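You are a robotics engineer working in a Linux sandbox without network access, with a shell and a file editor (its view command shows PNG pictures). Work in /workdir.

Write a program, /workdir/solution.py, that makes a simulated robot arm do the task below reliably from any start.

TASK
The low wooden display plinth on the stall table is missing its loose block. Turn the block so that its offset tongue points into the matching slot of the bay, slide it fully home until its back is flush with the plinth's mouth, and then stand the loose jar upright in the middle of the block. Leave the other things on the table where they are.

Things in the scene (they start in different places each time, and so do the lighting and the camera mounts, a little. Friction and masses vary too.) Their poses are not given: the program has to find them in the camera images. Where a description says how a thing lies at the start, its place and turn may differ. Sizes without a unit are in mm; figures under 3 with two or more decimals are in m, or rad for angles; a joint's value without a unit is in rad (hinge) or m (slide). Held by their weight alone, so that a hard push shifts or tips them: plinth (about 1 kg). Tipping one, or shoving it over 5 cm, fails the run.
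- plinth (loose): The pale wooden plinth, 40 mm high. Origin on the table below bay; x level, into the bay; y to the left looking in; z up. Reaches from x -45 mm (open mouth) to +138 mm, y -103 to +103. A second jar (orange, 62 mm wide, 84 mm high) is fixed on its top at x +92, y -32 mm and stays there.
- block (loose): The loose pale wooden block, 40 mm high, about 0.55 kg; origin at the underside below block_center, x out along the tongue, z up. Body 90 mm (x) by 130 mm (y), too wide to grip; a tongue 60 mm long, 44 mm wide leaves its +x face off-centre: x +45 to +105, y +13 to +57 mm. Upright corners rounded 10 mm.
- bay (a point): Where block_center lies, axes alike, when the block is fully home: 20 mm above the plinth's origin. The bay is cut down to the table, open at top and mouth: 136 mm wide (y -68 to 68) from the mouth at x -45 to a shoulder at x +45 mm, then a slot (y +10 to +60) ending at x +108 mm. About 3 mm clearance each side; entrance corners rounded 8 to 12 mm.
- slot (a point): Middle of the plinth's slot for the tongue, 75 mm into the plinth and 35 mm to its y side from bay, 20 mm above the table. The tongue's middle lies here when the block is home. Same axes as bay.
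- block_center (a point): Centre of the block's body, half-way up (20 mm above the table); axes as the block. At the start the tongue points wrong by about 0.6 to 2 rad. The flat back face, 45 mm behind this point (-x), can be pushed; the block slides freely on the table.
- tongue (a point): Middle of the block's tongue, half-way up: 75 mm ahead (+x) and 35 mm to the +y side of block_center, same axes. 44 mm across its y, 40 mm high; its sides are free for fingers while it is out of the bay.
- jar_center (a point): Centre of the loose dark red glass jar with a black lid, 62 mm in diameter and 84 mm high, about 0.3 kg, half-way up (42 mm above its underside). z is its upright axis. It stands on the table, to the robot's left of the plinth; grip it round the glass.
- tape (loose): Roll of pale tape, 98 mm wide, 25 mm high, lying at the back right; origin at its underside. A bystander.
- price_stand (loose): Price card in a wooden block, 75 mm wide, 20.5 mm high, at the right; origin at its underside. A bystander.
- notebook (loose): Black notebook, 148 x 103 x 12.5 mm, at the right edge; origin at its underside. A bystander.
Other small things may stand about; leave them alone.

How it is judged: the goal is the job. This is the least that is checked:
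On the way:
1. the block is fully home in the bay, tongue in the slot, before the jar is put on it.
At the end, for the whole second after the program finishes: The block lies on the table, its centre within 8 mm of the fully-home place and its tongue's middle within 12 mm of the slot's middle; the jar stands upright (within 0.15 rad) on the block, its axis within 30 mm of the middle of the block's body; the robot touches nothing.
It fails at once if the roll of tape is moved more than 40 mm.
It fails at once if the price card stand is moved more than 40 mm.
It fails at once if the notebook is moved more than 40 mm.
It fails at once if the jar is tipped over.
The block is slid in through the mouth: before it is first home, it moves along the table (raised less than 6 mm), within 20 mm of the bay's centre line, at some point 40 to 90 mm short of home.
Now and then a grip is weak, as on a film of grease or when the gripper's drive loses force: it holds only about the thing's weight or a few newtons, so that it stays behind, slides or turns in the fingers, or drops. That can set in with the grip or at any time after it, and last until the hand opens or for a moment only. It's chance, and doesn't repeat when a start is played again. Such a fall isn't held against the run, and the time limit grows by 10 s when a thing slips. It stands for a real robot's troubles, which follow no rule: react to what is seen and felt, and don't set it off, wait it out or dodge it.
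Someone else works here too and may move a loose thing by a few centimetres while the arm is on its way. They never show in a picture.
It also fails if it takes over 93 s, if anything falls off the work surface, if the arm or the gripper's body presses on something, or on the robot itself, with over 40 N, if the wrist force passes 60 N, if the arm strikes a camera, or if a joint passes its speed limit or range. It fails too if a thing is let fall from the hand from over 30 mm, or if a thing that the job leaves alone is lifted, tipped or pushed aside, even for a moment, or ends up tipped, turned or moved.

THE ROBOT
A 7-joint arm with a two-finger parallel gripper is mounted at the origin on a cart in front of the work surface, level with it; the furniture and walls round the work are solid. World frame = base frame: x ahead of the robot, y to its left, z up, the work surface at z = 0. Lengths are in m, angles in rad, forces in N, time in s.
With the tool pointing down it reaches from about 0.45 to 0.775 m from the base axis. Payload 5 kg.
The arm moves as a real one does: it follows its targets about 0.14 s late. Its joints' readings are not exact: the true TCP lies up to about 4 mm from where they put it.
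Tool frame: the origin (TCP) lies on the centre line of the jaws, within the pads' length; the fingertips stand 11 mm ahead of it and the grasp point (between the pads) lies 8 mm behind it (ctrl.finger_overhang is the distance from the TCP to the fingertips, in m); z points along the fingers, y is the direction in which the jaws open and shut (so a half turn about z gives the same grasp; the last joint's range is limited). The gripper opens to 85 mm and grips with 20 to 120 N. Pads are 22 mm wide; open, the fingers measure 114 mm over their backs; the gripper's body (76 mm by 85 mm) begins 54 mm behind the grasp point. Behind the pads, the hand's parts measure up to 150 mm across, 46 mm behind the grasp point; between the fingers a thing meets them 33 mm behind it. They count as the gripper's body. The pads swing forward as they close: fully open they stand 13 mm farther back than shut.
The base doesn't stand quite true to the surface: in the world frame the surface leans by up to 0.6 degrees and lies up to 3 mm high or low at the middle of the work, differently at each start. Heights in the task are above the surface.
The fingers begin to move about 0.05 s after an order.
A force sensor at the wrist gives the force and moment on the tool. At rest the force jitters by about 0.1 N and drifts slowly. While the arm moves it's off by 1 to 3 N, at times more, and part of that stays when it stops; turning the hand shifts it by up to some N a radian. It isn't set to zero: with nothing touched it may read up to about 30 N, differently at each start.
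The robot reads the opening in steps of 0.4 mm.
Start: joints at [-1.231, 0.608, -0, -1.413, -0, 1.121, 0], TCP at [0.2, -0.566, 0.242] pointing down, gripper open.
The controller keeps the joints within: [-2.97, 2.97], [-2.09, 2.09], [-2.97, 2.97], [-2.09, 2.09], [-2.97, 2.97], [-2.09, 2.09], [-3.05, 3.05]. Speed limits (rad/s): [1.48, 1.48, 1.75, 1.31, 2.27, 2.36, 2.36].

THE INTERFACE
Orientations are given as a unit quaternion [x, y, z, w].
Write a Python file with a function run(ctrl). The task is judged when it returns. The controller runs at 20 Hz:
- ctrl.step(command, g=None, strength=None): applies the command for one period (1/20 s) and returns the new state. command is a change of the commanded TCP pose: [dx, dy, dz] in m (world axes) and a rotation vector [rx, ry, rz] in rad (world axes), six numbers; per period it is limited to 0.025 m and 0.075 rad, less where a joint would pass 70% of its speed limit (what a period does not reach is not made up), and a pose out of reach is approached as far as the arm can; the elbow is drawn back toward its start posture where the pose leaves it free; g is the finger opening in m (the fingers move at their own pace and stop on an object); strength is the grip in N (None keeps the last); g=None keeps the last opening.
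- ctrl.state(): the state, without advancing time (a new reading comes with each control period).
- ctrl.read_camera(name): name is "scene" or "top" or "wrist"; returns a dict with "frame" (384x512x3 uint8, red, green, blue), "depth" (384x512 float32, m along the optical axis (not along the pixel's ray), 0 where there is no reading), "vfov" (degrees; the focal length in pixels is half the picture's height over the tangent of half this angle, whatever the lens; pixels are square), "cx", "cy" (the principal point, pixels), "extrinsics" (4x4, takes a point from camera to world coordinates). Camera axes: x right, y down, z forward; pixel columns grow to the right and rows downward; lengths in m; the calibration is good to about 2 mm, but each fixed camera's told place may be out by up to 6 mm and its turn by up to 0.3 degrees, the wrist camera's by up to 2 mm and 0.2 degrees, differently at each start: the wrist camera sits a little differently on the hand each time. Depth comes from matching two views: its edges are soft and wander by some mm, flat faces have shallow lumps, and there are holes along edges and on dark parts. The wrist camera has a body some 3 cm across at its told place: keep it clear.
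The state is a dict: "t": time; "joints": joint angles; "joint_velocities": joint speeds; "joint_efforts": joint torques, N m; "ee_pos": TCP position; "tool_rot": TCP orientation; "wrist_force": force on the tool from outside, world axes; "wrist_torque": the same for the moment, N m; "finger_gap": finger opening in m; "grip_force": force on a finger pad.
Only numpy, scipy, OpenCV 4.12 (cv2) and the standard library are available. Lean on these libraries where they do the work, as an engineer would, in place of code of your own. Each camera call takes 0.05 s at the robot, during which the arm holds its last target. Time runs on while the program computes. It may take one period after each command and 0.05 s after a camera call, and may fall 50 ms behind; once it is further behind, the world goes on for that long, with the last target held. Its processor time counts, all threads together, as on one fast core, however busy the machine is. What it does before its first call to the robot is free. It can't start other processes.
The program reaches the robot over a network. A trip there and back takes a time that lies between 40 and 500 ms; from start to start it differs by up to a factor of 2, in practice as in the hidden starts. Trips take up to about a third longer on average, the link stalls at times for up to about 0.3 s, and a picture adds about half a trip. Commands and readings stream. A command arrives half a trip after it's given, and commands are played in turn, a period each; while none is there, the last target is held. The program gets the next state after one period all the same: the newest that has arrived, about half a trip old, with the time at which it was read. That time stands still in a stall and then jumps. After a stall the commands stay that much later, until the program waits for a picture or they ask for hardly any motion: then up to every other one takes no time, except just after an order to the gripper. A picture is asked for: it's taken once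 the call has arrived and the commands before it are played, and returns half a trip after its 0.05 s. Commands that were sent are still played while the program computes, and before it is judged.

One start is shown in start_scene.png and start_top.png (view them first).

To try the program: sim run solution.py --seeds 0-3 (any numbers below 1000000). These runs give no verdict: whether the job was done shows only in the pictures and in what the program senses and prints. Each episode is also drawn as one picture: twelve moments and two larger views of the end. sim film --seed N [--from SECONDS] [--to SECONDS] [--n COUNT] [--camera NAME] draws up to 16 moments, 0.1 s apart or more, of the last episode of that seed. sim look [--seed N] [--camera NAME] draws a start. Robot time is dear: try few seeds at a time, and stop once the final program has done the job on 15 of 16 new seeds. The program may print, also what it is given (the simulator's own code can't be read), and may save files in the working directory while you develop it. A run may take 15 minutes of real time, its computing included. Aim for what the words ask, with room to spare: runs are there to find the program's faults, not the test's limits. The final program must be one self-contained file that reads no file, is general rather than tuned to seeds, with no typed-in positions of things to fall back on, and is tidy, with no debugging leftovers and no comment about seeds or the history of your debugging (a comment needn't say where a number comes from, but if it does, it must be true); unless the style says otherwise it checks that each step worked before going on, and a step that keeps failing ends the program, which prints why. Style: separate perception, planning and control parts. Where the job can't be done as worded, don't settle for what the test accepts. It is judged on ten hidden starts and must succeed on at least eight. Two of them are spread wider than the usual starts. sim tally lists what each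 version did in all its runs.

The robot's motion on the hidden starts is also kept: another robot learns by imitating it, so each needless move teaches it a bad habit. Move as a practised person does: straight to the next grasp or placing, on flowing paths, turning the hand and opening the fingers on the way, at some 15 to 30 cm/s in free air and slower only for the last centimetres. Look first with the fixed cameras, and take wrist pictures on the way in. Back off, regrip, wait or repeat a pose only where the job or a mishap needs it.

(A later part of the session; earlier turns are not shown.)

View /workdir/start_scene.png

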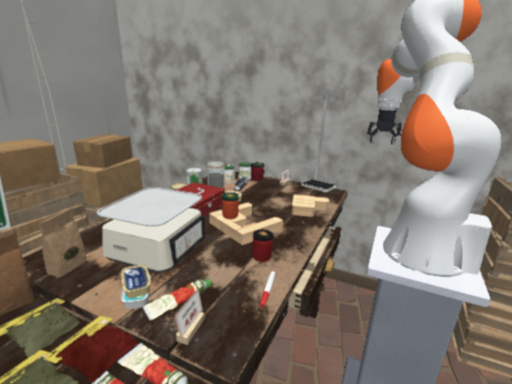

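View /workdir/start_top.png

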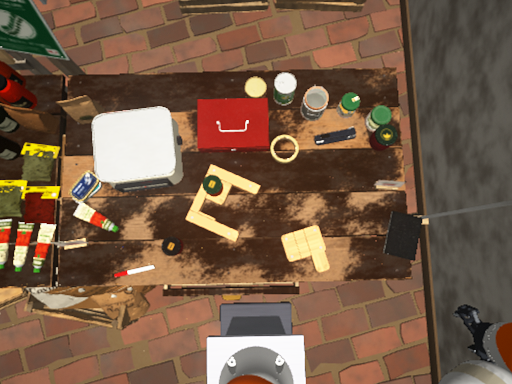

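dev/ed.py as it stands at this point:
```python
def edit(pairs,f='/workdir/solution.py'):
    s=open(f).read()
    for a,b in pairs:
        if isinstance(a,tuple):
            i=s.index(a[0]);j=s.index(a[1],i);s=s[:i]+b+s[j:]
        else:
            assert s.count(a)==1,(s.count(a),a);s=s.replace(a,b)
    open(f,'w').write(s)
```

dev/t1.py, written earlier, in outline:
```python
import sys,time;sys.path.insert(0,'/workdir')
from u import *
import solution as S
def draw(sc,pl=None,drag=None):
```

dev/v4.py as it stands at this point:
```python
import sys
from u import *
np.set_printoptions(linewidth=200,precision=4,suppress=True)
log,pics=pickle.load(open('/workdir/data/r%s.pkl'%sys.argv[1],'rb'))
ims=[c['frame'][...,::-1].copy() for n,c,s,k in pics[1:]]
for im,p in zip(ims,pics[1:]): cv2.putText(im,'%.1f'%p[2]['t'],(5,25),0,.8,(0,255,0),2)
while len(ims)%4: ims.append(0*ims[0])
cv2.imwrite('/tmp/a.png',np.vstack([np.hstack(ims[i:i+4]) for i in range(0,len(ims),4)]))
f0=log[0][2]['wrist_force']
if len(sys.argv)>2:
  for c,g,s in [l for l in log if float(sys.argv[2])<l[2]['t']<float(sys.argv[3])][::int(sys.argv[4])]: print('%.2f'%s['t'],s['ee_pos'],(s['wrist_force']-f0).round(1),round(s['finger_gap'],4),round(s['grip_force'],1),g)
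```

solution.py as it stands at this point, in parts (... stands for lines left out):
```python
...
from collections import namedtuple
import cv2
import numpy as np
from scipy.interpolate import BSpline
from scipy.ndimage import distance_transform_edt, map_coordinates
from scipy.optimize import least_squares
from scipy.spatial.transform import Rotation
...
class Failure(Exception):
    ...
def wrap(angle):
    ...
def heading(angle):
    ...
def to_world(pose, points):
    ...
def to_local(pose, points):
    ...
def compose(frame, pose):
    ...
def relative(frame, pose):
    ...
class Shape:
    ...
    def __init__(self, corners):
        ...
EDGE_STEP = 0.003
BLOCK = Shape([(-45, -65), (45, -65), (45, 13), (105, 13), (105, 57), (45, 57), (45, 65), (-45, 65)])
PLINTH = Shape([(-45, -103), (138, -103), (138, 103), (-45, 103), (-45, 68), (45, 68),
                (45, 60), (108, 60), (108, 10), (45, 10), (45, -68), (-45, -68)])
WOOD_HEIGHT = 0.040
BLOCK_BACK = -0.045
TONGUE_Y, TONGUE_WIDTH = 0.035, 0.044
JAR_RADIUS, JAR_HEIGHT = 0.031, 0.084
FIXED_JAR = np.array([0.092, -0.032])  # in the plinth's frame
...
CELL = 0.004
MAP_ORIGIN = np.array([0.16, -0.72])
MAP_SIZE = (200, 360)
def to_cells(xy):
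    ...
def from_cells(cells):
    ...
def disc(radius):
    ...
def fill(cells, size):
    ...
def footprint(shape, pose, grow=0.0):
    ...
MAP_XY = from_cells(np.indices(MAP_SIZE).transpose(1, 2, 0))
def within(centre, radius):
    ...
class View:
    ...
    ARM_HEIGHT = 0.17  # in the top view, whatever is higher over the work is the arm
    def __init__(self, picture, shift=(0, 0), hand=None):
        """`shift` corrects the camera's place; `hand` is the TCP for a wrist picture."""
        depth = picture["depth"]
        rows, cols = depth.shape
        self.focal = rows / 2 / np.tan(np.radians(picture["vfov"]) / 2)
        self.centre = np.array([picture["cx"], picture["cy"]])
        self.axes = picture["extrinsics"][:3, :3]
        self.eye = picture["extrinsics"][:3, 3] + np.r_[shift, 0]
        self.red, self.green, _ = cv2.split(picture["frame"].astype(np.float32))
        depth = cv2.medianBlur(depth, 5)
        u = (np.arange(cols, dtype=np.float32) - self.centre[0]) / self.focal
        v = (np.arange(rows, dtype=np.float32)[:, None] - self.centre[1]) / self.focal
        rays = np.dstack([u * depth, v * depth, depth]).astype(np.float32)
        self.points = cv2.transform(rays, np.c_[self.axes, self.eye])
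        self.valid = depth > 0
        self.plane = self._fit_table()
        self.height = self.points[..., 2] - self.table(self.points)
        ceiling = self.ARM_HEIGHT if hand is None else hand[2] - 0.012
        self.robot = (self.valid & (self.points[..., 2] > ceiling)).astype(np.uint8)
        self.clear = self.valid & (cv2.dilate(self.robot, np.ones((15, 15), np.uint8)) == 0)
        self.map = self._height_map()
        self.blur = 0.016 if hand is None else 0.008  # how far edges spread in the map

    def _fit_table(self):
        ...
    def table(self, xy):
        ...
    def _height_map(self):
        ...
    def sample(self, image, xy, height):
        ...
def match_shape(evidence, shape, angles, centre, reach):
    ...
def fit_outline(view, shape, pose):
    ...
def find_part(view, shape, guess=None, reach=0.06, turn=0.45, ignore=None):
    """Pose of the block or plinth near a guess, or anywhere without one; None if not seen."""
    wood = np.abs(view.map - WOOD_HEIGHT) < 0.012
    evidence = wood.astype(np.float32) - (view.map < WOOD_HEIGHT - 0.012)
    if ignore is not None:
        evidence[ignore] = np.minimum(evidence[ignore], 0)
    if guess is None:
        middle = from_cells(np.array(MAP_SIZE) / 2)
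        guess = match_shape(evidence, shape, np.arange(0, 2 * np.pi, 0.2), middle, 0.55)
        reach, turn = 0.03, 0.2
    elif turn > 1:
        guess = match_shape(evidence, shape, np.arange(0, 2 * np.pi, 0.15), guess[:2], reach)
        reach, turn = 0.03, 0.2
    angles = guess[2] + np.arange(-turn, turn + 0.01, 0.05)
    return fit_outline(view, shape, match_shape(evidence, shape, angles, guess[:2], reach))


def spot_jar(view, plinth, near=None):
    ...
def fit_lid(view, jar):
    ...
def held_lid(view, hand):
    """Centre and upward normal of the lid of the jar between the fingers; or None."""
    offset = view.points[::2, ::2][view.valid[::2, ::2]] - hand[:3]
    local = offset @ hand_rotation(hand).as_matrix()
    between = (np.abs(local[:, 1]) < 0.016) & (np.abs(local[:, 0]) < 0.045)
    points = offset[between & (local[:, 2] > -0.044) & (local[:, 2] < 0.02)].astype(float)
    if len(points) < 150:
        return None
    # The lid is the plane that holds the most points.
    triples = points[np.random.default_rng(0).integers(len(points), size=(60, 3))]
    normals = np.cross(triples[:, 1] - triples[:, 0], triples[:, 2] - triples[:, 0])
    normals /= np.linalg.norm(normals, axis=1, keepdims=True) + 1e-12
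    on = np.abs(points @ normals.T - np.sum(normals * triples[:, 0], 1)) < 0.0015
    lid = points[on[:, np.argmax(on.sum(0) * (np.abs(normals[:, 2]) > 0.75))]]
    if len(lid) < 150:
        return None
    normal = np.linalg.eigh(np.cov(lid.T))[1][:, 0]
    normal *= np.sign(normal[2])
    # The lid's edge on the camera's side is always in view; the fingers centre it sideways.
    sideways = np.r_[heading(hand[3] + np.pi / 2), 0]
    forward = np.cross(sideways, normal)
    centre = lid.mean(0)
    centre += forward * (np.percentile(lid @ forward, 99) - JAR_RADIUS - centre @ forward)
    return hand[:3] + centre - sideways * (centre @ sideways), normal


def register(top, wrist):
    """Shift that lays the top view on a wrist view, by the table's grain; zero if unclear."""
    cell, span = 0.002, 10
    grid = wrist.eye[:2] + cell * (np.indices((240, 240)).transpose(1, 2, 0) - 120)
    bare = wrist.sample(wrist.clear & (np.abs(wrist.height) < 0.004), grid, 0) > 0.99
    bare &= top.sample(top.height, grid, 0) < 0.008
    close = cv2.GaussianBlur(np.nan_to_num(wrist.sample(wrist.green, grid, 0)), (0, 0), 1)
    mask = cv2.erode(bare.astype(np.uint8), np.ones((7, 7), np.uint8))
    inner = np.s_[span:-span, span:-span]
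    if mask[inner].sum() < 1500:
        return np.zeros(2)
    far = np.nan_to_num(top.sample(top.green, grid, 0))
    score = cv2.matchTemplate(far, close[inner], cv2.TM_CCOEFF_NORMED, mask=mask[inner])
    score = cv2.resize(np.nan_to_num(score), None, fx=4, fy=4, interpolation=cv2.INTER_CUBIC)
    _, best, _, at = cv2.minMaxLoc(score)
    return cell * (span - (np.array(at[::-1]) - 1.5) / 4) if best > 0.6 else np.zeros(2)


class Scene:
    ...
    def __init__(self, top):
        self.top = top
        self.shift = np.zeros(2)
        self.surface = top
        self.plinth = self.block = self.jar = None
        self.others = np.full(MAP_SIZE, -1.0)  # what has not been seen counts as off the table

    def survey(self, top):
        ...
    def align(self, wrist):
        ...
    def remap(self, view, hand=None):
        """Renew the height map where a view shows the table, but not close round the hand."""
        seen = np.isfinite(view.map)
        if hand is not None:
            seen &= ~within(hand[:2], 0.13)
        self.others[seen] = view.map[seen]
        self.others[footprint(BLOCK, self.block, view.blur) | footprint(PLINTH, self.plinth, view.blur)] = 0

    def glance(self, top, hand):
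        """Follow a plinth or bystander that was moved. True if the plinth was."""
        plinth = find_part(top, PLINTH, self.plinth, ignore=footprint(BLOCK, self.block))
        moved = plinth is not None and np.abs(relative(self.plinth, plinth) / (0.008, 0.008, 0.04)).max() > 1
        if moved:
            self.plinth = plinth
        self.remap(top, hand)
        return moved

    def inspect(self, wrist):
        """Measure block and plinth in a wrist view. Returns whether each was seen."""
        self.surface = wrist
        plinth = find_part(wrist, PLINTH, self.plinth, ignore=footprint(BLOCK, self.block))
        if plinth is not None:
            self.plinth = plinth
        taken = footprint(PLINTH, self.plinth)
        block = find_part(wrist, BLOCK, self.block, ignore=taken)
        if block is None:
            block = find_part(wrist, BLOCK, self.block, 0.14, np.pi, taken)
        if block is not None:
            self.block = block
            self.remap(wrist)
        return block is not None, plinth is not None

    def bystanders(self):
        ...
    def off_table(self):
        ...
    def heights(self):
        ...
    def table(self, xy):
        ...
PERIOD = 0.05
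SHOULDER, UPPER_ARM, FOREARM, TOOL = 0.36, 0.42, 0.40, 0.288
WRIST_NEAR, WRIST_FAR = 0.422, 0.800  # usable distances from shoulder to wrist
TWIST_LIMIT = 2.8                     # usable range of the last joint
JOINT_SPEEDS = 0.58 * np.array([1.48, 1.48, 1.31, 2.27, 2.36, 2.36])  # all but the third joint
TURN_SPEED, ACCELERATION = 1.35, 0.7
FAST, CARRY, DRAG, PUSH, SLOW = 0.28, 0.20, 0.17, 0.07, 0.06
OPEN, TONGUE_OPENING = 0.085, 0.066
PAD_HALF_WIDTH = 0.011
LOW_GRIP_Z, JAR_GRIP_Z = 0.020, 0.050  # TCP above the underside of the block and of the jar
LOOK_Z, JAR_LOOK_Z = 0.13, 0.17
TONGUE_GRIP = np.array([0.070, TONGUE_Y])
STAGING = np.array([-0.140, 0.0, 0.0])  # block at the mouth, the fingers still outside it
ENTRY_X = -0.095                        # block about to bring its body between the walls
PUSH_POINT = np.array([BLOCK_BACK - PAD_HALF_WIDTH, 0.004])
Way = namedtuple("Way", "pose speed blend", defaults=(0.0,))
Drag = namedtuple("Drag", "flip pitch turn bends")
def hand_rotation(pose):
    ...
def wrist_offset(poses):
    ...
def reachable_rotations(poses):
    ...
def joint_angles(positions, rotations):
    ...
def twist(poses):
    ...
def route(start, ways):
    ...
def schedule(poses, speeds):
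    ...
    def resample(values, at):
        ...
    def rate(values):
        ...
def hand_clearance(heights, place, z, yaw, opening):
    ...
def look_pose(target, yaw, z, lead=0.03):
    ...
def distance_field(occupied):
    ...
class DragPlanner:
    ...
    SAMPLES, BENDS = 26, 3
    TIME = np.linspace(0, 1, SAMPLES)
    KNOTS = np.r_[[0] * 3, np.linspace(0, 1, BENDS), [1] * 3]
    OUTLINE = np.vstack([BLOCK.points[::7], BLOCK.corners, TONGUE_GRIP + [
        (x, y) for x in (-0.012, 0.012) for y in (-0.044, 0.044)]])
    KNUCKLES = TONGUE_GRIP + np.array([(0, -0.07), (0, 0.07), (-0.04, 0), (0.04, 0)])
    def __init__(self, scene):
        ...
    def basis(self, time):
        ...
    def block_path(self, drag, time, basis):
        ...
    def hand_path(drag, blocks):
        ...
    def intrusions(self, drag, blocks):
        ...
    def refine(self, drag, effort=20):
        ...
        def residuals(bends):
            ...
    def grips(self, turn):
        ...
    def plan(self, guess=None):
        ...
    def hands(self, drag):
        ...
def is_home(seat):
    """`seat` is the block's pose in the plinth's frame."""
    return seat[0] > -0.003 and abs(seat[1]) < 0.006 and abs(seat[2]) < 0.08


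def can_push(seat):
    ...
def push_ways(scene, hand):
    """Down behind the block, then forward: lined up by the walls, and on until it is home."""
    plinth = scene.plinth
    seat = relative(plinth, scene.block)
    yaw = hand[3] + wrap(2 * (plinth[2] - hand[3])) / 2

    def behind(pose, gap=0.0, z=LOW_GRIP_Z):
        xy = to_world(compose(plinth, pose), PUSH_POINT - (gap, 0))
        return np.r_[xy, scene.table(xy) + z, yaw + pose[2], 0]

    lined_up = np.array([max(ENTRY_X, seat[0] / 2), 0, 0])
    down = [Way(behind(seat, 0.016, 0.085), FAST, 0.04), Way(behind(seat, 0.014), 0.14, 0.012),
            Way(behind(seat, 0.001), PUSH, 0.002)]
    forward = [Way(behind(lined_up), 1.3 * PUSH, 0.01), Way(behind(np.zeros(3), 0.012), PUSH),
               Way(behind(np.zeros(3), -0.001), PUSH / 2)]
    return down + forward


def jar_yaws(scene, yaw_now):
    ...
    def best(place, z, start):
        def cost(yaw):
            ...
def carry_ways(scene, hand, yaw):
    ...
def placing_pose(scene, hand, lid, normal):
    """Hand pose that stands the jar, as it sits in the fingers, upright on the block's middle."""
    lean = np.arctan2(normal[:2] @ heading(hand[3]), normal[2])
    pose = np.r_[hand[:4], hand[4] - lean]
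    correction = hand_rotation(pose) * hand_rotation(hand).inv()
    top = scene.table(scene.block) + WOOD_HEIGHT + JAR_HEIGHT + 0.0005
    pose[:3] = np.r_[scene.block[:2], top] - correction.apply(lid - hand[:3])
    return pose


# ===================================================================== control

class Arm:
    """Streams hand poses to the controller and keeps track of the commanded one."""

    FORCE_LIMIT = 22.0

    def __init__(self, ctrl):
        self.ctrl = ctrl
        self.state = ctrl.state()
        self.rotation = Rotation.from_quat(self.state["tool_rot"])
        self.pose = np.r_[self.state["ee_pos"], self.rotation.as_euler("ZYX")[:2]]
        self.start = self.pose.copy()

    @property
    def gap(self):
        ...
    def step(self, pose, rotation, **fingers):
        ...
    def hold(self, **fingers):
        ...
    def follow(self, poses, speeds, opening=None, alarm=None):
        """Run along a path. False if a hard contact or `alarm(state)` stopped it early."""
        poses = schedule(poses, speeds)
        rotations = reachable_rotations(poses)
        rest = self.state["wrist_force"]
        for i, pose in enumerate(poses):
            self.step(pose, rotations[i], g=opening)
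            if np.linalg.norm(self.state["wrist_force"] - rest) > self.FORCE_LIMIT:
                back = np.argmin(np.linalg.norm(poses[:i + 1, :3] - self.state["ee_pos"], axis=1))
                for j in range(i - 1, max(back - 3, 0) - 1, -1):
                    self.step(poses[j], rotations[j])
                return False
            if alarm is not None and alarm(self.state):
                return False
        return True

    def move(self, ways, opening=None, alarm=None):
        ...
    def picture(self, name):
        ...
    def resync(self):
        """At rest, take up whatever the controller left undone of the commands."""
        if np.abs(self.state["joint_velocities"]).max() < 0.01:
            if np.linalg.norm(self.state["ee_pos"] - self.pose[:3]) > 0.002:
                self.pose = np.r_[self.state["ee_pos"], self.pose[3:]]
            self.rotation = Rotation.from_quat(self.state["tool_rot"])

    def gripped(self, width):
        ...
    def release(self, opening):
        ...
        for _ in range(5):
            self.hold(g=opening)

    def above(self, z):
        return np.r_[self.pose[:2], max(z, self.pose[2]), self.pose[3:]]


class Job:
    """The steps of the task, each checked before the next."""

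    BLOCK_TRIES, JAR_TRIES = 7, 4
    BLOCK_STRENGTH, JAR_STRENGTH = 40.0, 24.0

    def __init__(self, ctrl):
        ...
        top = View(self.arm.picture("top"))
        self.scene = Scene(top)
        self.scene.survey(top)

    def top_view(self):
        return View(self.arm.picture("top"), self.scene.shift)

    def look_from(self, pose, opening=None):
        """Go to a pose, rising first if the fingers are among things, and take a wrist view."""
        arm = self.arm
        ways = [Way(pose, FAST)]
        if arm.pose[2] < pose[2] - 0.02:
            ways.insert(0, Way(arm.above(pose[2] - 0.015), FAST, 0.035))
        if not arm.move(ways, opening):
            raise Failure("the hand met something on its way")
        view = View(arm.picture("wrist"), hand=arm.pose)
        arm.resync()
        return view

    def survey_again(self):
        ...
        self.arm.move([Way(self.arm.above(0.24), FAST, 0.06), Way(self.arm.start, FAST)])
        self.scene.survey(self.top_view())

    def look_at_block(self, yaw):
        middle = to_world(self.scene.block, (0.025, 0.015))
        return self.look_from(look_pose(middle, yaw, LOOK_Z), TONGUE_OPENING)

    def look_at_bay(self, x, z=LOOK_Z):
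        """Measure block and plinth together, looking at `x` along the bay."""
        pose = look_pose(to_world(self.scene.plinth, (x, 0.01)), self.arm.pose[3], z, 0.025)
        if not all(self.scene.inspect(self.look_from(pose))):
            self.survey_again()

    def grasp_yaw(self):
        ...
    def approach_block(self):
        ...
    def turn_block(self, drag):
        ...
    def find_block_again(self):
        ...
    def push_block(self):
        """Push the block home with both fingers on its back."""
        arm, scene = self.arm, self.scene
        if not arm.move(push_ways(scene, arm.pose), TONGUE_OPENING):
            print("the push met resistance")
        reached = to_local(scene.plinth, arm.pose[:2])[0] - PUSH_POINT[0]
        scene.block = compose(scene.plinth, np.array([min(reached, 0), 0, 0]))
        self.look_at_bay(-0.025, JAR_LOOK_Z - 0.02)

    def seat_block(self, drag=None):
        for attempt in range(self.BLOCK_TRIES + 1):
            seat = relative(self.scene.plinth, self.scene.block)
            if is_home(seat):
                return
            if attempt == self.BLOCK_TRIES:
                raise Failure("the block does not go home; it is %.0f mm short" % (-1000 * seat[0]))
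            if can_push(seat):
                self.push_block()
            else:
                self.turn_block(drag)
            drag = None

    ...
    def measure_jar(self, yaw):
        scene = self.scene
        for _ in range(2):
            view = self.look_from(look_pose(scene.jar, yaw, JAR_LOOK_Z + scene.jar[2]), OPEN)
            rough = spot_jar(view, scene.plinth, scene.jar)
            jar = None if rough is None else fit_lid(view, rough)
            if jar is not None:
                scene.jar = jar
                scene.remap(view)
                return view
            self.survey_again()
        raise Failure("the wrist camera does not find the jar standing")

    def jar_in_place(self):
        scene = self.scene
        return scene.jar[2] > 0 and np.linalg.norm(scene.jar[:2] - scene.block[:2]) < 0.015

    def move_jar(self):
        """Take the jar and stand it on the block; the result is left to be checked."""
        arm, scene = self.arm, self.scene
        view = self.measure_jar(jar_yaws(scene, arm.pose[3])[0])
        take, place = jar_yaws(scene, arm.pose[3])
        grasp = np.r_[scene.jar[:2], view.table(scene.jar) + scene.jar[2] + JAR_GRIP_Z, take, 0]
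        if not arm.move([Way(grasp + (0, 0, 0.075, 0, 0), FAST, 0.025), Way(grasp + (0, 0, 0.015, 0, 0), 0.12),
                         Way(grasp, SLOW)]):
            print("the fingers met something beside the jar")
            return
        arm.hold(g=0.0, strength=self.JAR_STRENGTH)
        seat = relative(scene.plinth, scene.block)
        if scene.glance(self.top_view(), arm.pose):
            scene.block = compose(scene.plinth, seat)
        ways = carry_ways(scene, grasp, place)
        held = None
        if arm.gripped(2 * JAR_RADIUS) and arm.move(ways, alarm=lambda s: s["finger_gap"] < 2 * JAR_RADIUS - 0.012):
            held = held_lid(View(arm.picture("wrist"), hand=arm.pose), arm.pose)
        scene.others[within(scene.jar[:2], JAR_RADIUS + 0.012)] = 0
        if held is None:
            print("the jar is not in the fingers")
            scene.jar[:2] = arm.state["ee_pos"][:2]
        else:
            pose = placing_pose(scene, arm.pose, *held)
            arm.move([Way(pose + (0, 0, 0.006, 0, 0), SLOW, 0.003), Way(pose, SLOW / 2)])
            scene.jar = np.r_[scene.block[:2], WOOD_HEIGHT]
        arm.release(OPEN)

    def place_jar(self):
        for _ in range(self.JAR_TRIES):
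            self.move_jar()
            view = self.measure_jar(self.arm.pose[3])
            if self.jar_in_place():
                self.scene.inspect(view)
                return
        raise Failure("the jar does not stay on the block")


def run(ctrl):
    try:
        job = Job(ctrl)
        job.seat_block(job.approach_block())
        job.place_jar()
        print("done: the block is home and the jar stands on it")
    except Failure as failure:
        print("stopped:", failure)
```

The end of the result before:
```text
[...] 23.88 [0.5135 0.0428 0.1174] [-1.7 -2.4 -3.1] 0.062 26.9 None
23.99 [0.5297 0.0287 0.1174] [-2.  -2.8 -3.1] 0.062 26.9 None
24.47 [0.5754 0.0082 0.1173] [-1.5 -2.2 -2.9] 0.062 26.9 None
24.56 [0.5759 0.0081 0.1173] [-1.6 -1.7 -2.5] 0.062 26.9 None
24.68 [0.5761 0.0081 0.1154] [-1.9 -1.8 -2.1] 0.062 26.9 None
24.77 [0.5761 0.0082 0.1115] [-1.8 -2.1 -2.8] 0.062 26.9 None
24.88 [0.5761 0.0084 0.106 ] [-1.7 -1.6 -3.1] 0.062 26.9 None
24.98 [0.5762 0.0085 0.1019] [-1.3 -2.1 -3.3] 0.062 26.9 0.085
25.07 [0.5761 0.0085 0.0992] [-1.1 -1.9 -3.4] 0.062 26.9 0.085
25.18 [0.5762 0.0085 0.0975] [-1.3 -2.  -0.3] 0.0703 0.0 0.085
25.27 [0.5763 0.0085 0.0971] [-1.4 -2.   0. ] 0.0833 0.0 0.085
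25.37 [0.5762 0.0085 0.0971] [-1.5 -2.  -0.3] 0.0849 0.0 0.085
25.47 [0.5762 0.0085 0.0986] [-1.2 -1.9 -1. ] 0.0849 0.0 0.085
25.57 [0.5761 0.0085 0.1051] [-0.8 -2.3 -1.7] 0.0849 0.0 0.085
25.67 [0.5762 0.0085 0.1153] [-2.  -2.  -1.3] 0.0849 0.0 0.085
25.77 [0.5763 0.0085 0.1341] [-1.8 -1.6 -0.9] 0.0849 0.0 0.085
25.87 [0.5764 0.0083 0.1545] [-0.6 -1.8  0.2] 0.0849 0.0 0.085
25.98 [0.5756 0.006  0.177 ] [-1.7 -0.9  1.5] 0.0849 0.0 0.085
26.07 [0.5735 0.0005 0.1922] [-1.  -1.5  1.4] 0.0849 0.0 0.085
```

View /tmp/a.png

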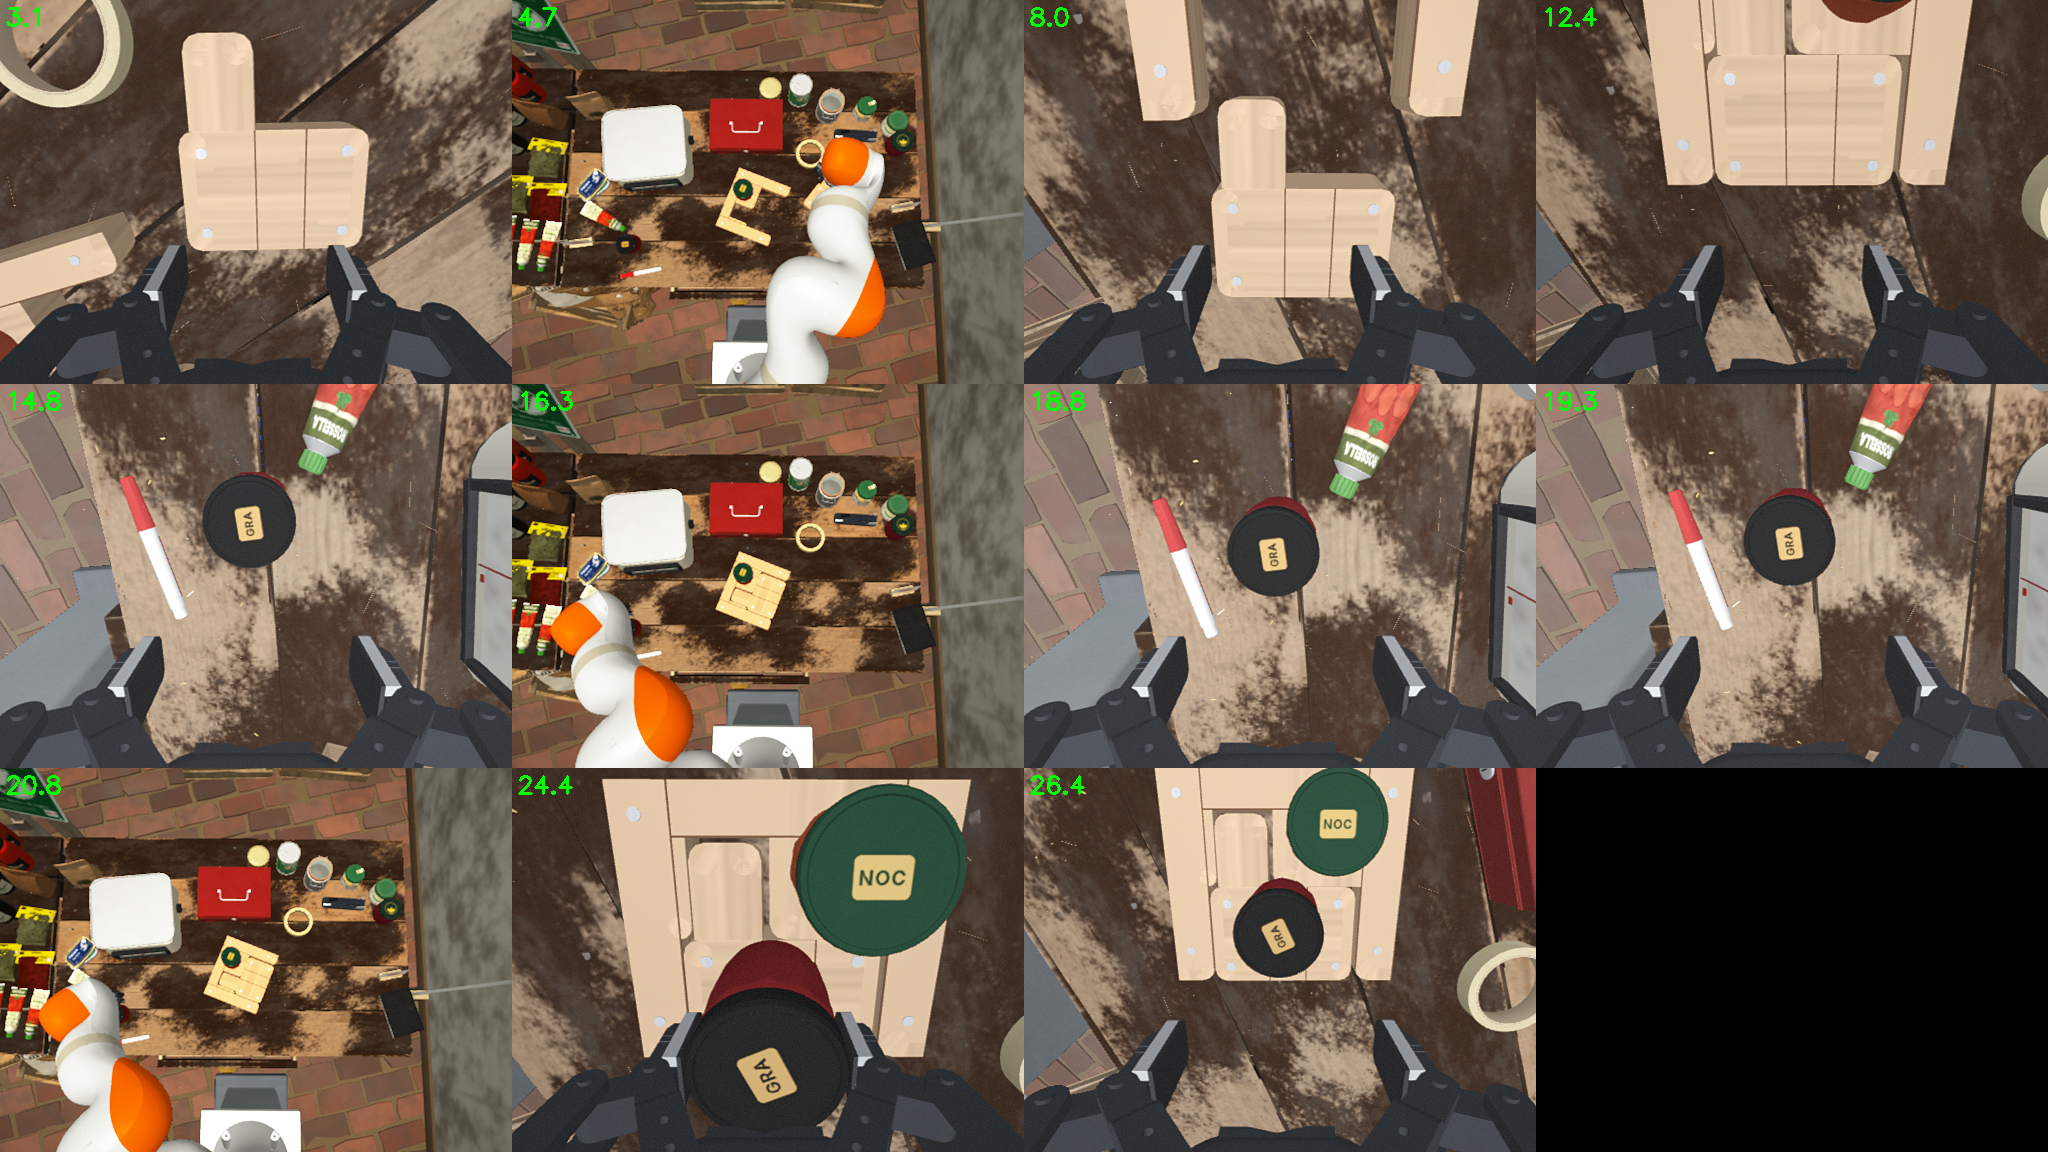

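```bash
cd /workdir/dev; python3 - <<'E'
from ed import edit
edit([
('''    wood = np.abs(view.map - WOOD_HEIGHT) < 0.012
    evidence = wood.astype(np.float32) - (view.map < WOOD_HEIGHT - 0.012)
''','''    # A ray through the plane of the top faces ends there (+1), passes on (-1) or is blocked (0).
    rise = np.where(view.clear, view.height - WOOD_HEIGHT, np.inf)
    verdict = (np.abs(rise) < view.roughness).astype(np.float32) - (rise < -view.roughness)
    evidence = np.nan_to_num(view.sample(verdict, MAP_XY, WOOD_HEIGHT))
'''),
('''  # how far edges spread in the map
''','''  # how far edges spread in the map
        self.roughness = 0.012 if hand is None else 0.005  # how far a flat face's heights stray
'''),
(('    # The lid\'s edge on the camera','def register'),'''    # However it has slid or swung, the jar's axis passes between the pads.
    pads = hand_rotation(hand).apply((0, 0, -0.013))
    return hand[:3] + pads + normal * ((lid.mean(0) - pads) @ normal), normal


'''),
('''    pose = np.r_[hand[:4], hand[4] - lean]
''','''    pose = np.r_[hand[:4], hand[4] - lean * (abs(lean) > 0.05)]
'''),
('return seat[0] > -0.003 and abs(seat[1]) < 0.006','return abs(seat[0]) < 0.0035 and abs(seat[1]) < 0.006'),
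(('    def glance','    def inspect'),'''    def follow_plinth(self, view):
        """Take up a move of the plinth that is larger than the cameras' disagreement."""
        plinth = find_part(view, PLINTH, self.plinth, ignore=footprint(BLOCK, self.block))
        if plinth is None or np.abs(relative(self.plinth, plinth) / (0.010, 0.010, 0.05)).max() < 1:
            return plinth
        if is_home(self.seat()):
            self.block = compose(plinth, self.seat())
        self.plinth = plinth
        return plinth

    def glance(self, top, hand):
        """Follow what someone may have moved, in a top view that the arm partly covers."""
        plinth = self.follow_plinth(top)
        if plinth is not None and is_home(self.seat()):
            block = find_part(top, BLOCK, self.block, ignore=footprint(PLINTH, plinth))
            if block is not None and relative(plinth, block)[0] < -0.012:
                self.block = block
        self.remap(top, hand)

    def seat(self):
        """The block's pose in the plinth's frame."""
        return relative(self.plinth, self.block)

'''),
('''        self.start = self.pose.copy()
''','''        self.start = self.pose.copy()
        self.free_force = self.state["wrist_force"]
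'''),
('''        rest = self.state["wrist_force"]
''','''        expected = np.array([self.free_force, self.state["wrist_force"]])  # a grip starts preloaded
'''),
('if np.linalg.norm(self.state["wrist_force"] - rest) > self.FORCE_LIMIT:','if np.linalg.norm(self.state["wrist_force"] - expected, axis=1).min() > self.FORCE_LIMIT:'),
('FORCE_LIMIT = 22.0','FORCE_LIMIT = 20.0'),
('''        """At rest, take up whatever the controller left undone of the commands."""
''','''        """At rest in free air: note the force, and take up what the controller left undone."""
        self.free_force = self.state["wrist_force"]
'''),
('''class Job:''','''class JamAlarm:
    """Notices the plinth being shoved along: the push gets harder well short of home."""

    def __init__(self, scene, free_force):
        self.plinth, self.start, self.free_force = scene.plinth, scene.seat()[0], free_force
        self.sliding, self.recent, self.time = [], [], None

    def __call__(self, state):
        x = to_local(self.plinth, state["ee_pos"][:2])[0] - PUSH_POINT[0]
        fresh, self.time = state["t"] != self.time, state["t"]
        if not fresh or state["ee_pos"][2] > WOOD_HEIGHT or not self.start + 0.005 < x < -0.015:
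            return False
        force = (self.free_force - state["wrist_force"])[:2] @ heading(self.plinth[2])
        (self.sliding if len(self.sliding) < 7 else self.recent).append(force)
        usual = np.median(self.sliding)
        return len(self.recent) >= 3 and min(self.recent[-3:]) > usual + max(2.0, 0.8 * usual)


class Job:'''),
(('    def look_from','        if not arm.move(ways, opening):'),'''    def look_from(self, pose, opening=None, back_off=(0, 0)):
        """Go to a pose, rising first if the fingers are among things, and take a wrist view."""
        arm = self.arm
        ways = [Way(pose, FAST)]
        if arm.pose[2] < pose[2] - 0.02:
            aside = np.r_[back_off, 0, 0, 0]
            ways[:0] = [Way(arm.pose + aside + (0, 0, 0.008, 0, 0), FAST, 0.008),
                        Way(arm.above(pose[2] - 0.015) + aside, FAST, 0.035)]
'''),
('def look_at_bay(self, x, z=LOOK_Z):','def look_at_bay(self, x, z=LOOK_Z, back_off=(0, 0)):'),
('self.scene.inspect(self.look_from(pose))','self.scene.inspect(self.look_from(pose, back_off=back_off))'),
('''        if not arm.move(push_ways(scene, arm.pose), TONGUE_OPENING):''','''        if not arm.move(push_ways(scene, arm.pose), TONGUE_OPENING, JamAlarm(scene, arm.free_force)):'''),
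('self.look_at_bay(-0.025, JAR_LOOK_Z - 0.02)','self.look_at_bay(-0.025, JAR_LOOK_Z - 0.02, -0.007 * heading(scene.plinth[2]))'),
('''    seat = relative(plinth, scene.block)
    yaw''','''    seat = scene.seat()
    yaw'''),
('seat = relative(self.scene.plinth, self.scene.block)','seat = self.scene.seat()'),
(('    def move_jar','def run'),'''    def move_jar(self):
        """Take the jar that was just measured and stand it on the block."""
        arm, scene = self.arm, self.scene
        take, place = jar_yaws(scene, arm.pose[3])
        grasp = np.r_[scene.jar[:2], scene.jar_table + scene.jar[2] + JAR_GRIP_Z, take, 0]
        if not arm.move([Way(grasp + (0, 0, 0.075, 0, 0), FAST, 0.025), Way(grasp + (0, 0, 0.015, 0, 0), 0.12),
                         Way(grasp, SLOW)]):
            print("the fingers met something beside the jar")
            return
        arm.hold(g=0.0, strength=self.JAR_STRENGTH)
        scene.glance(self.top_view(), arm.pose)
        ways = carry_ways(scene, grasp, place)
        if not is_home(scene.seat()):
            print("the block was moved out of the bay")
        elif not arm.gripped(2 * JAR_RADIUS):
            print("the jar is not between the fingers")
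        else:
            scene.others[within(scene.jar[:2], JAR_RADIUS + 0.03)] = 0
            arrived = arm.move(ways, alarm=lambda state: state["finger_gap"] < 2 * JAR_RADIUS - 0.012)
            scene.jar[:2] = arm.state["ee_pos"][:2]
            if not (arrived and self.set_jar_down()):
                print("the jar slipped from the fingers")
        arm.release(OPEN)

    def set_jar_down(self):
        """See how the jar sits in the fingers, and lower it onto the block. False if it is gone."""
        arm, scene = self.arm, self.scene
        view = View(arm.picture("wrist"), hand=arm.pose)
        held = held_lid(view, arm.pose)
        if held is None:
            return False
        scene.follow_plinth(view)
        pose = placing_pose(scene, arm.pose, *held)
        arm.move([Way(pose + (0, 0, 0.007, 0, 0), SLOW, 0.004), Way(pose, SLOW / 2)])
        scene.jar = np.r_[scene.block[:2], WOOD_HEIGHT]
        return True

    def place_jar(self):
        arm, scene = self.arm, self.scene
        self.measure_jar(jar_yaws(scene, arm.pose[3])[0])
        for _ in range(self.JAR_TRIES):
            self.move_jar()
            if not is_home(scene.seat()):
                arm.move([Way(arm.above(JAR_LOOK_Z), FAST)])
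                self.look_at_bay(-0.05, JAR_LOOK_Z)
                self.seat_block()
            view = self.measure_jar(arm.pose[3])
            if self.jar_in_place():
                if all(scene.inspect(view)) and scene.seat()[0] < -0.006:
                    raise Failure("the jar stands on the block, but the block is no longer home")
                return
        raise Failure("the jar does not stay on the block")


'''),
('''                scene.jar = jar
''','''                scene.jar, scene.jar_table = jar, view.table(jar)
'''),
('''        self.plinth = self.block = self.jar = None
''','''        self.plinth = self.block = self.jar = None
        self.jar_table = 0.0  # height of the table where the jar stands
'''),
])
E
cat > t3.py <<'E'
from t1 import *
import sys
log,pics=pickle.load(open('/workdir/data/r446411.pkl','rb'))
v=S.View(pics[0][1]);sc=S.Scene(v);sc.survey(v);print(sc.plinth,sc.block)
rng=np.random.default_rng(0)
for tag,pl in (('446411',np.array([.5685,-.0123,1.209])),('457161',np.array([.4904,.0458,2.0385]))):
  log,pics=pickle.load(open('/workdir/data/r%s.pkl'%tag,'rb'))
  for k in (3,4,6,-2,-1):
    n,c,s,_=pics[k];w=S.View(c,hand=s['ee_pos'] if n=='wrist' else None);out=[]
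    for j in range(8):
        g=pl+rng.uniform(-1,1,3)*(.03,.03,.2)*(j>0);sc.plinth=g;sc.block=S.compose(g if j%2 else pl,np.array([-.14*(k==3),0,0]))
        ok=sc.inspect(w);out.append((ok,(sc.plinth-pl).round(3).tolist(),sc.seat().round(3).tolist()))
    print(tag,k,n,*sorted(set(map(str,out))),sep='\n  ')
E
python3 t3.py
```

```text
[ 0.5738 -0.0097  1.1949] [ 0.5961 -0.2071  5.6203]
446411
  3
  wrist
  ((True, False), [-0.012, -0.005, -0.189], [-0.126, -0.034, 0.167])
  ((True, False), [-0.019, 0.022, 0.017], [-0.152, -0.024, -0.038])
  ((True, False), [-0.023, 0.01, 0.059], [-0.141, -0.017, -0.081])
  ((True, False), [-0.029, 0.019, 0.165], [-0.149, -0.01, -0.187])
  ((True, False), [0.0, 0.0, 0.0], [-0.138, -0.0, -0.022])
  ((True, False), [0.006, 0.014, 0.017], [-0.154, 0.004, -0.039])
  ((True, False), [0.021, -0.028, 0.092], [-0.117, 0.041, -0.114])
  ((True, False), [0.026, 0.019, -0.199], [-0.166, -0.016, 0.177])
446411
  4
  wrist
  ((True, True), [0.001, 0.0, 0.001], [-0.001, 0.002, -0.001])
446411
  6
  top
  ((True, True), [0.005, 0.003, -0.012], [-0.001, -0.0, -0.0])
  ((True, True), [0.005, 0.003, -0.013], [-0.001, -0.0, -0.0])
446411
  -2
  wrist
  ((True, True), [0.002, -0.001, 0.001], [-0.001, 0.002, -0.001])
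446411
  -1
  wrist
  ((True, True), [0.001, 0.0, 0.001], [-0.001, 0.002, -0.001])
  ((True, True), [0.001, 0.0, 0.001], [-0.001, 0.002, -0.0])
457161
  3
  wrist
  ((True, False), [-0.005, 0.019, 0.051], [-0.158, 0.011, -0.062])
  ((True, False), [-0.013, 0.005, 0.022], [-0.15, -0.007, -0.033])
  ((True, False), [0.0, 0.0, 0.0], [-0.139, -0.001, -0.011])
  ((True, False), [0.004, -0.014, -0.103], [-0.123, -0.017, 0.092])
  ((True, False), [0.006, 0.021, -0.142], [-0.156, -0.009, 0.131])
  ((True, False), [0.019, 0.004, -0.085], [-0.135, 0.006, 0.073])
  ((True, False), [0.023, -0.016, -0.15], [-0.114, -0.005, 0.139])
  ((True, False), [0.028, -0.008, 0.021], [-0.119, 0.022, -0.032])
457161
  4
  wrist
  ((True, False), [0.019, -0.005, 0.132], [0.015, 0.014, -0.131])
  ((True, True), [0.001, 0.0, 0.001], [-0.0, 0.002, 0.0])
457161
  6
  top
  ((True, True), [-0.002, 0.012, -0.011], [-0.002, 0.0, 0.012])
  ((True, True), [-0.002, 0.012, -0.011], [-0.002, 0.0, 0.013])
  ((True, True), [-0.002, 0.012, -0.011], [-0.002, 0.001, 0.013])
457161
  -2
  wrist
  ((True, True), [0.0, 0.003, 0.002], [-0.001, 0.002, -0.002])
  ((True, True), [0.0, 0.003, 0.002], [-0.001, 0.002, 0.005])
  ((True, True), [0.0, 0.003, 0.002], [-0.001, 0.002, 0.007])
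457161
  -1
  wrist
  ((True, True), [-0.001, 0.003, 0.004], [-0.001, 0.002, -0.005])
```

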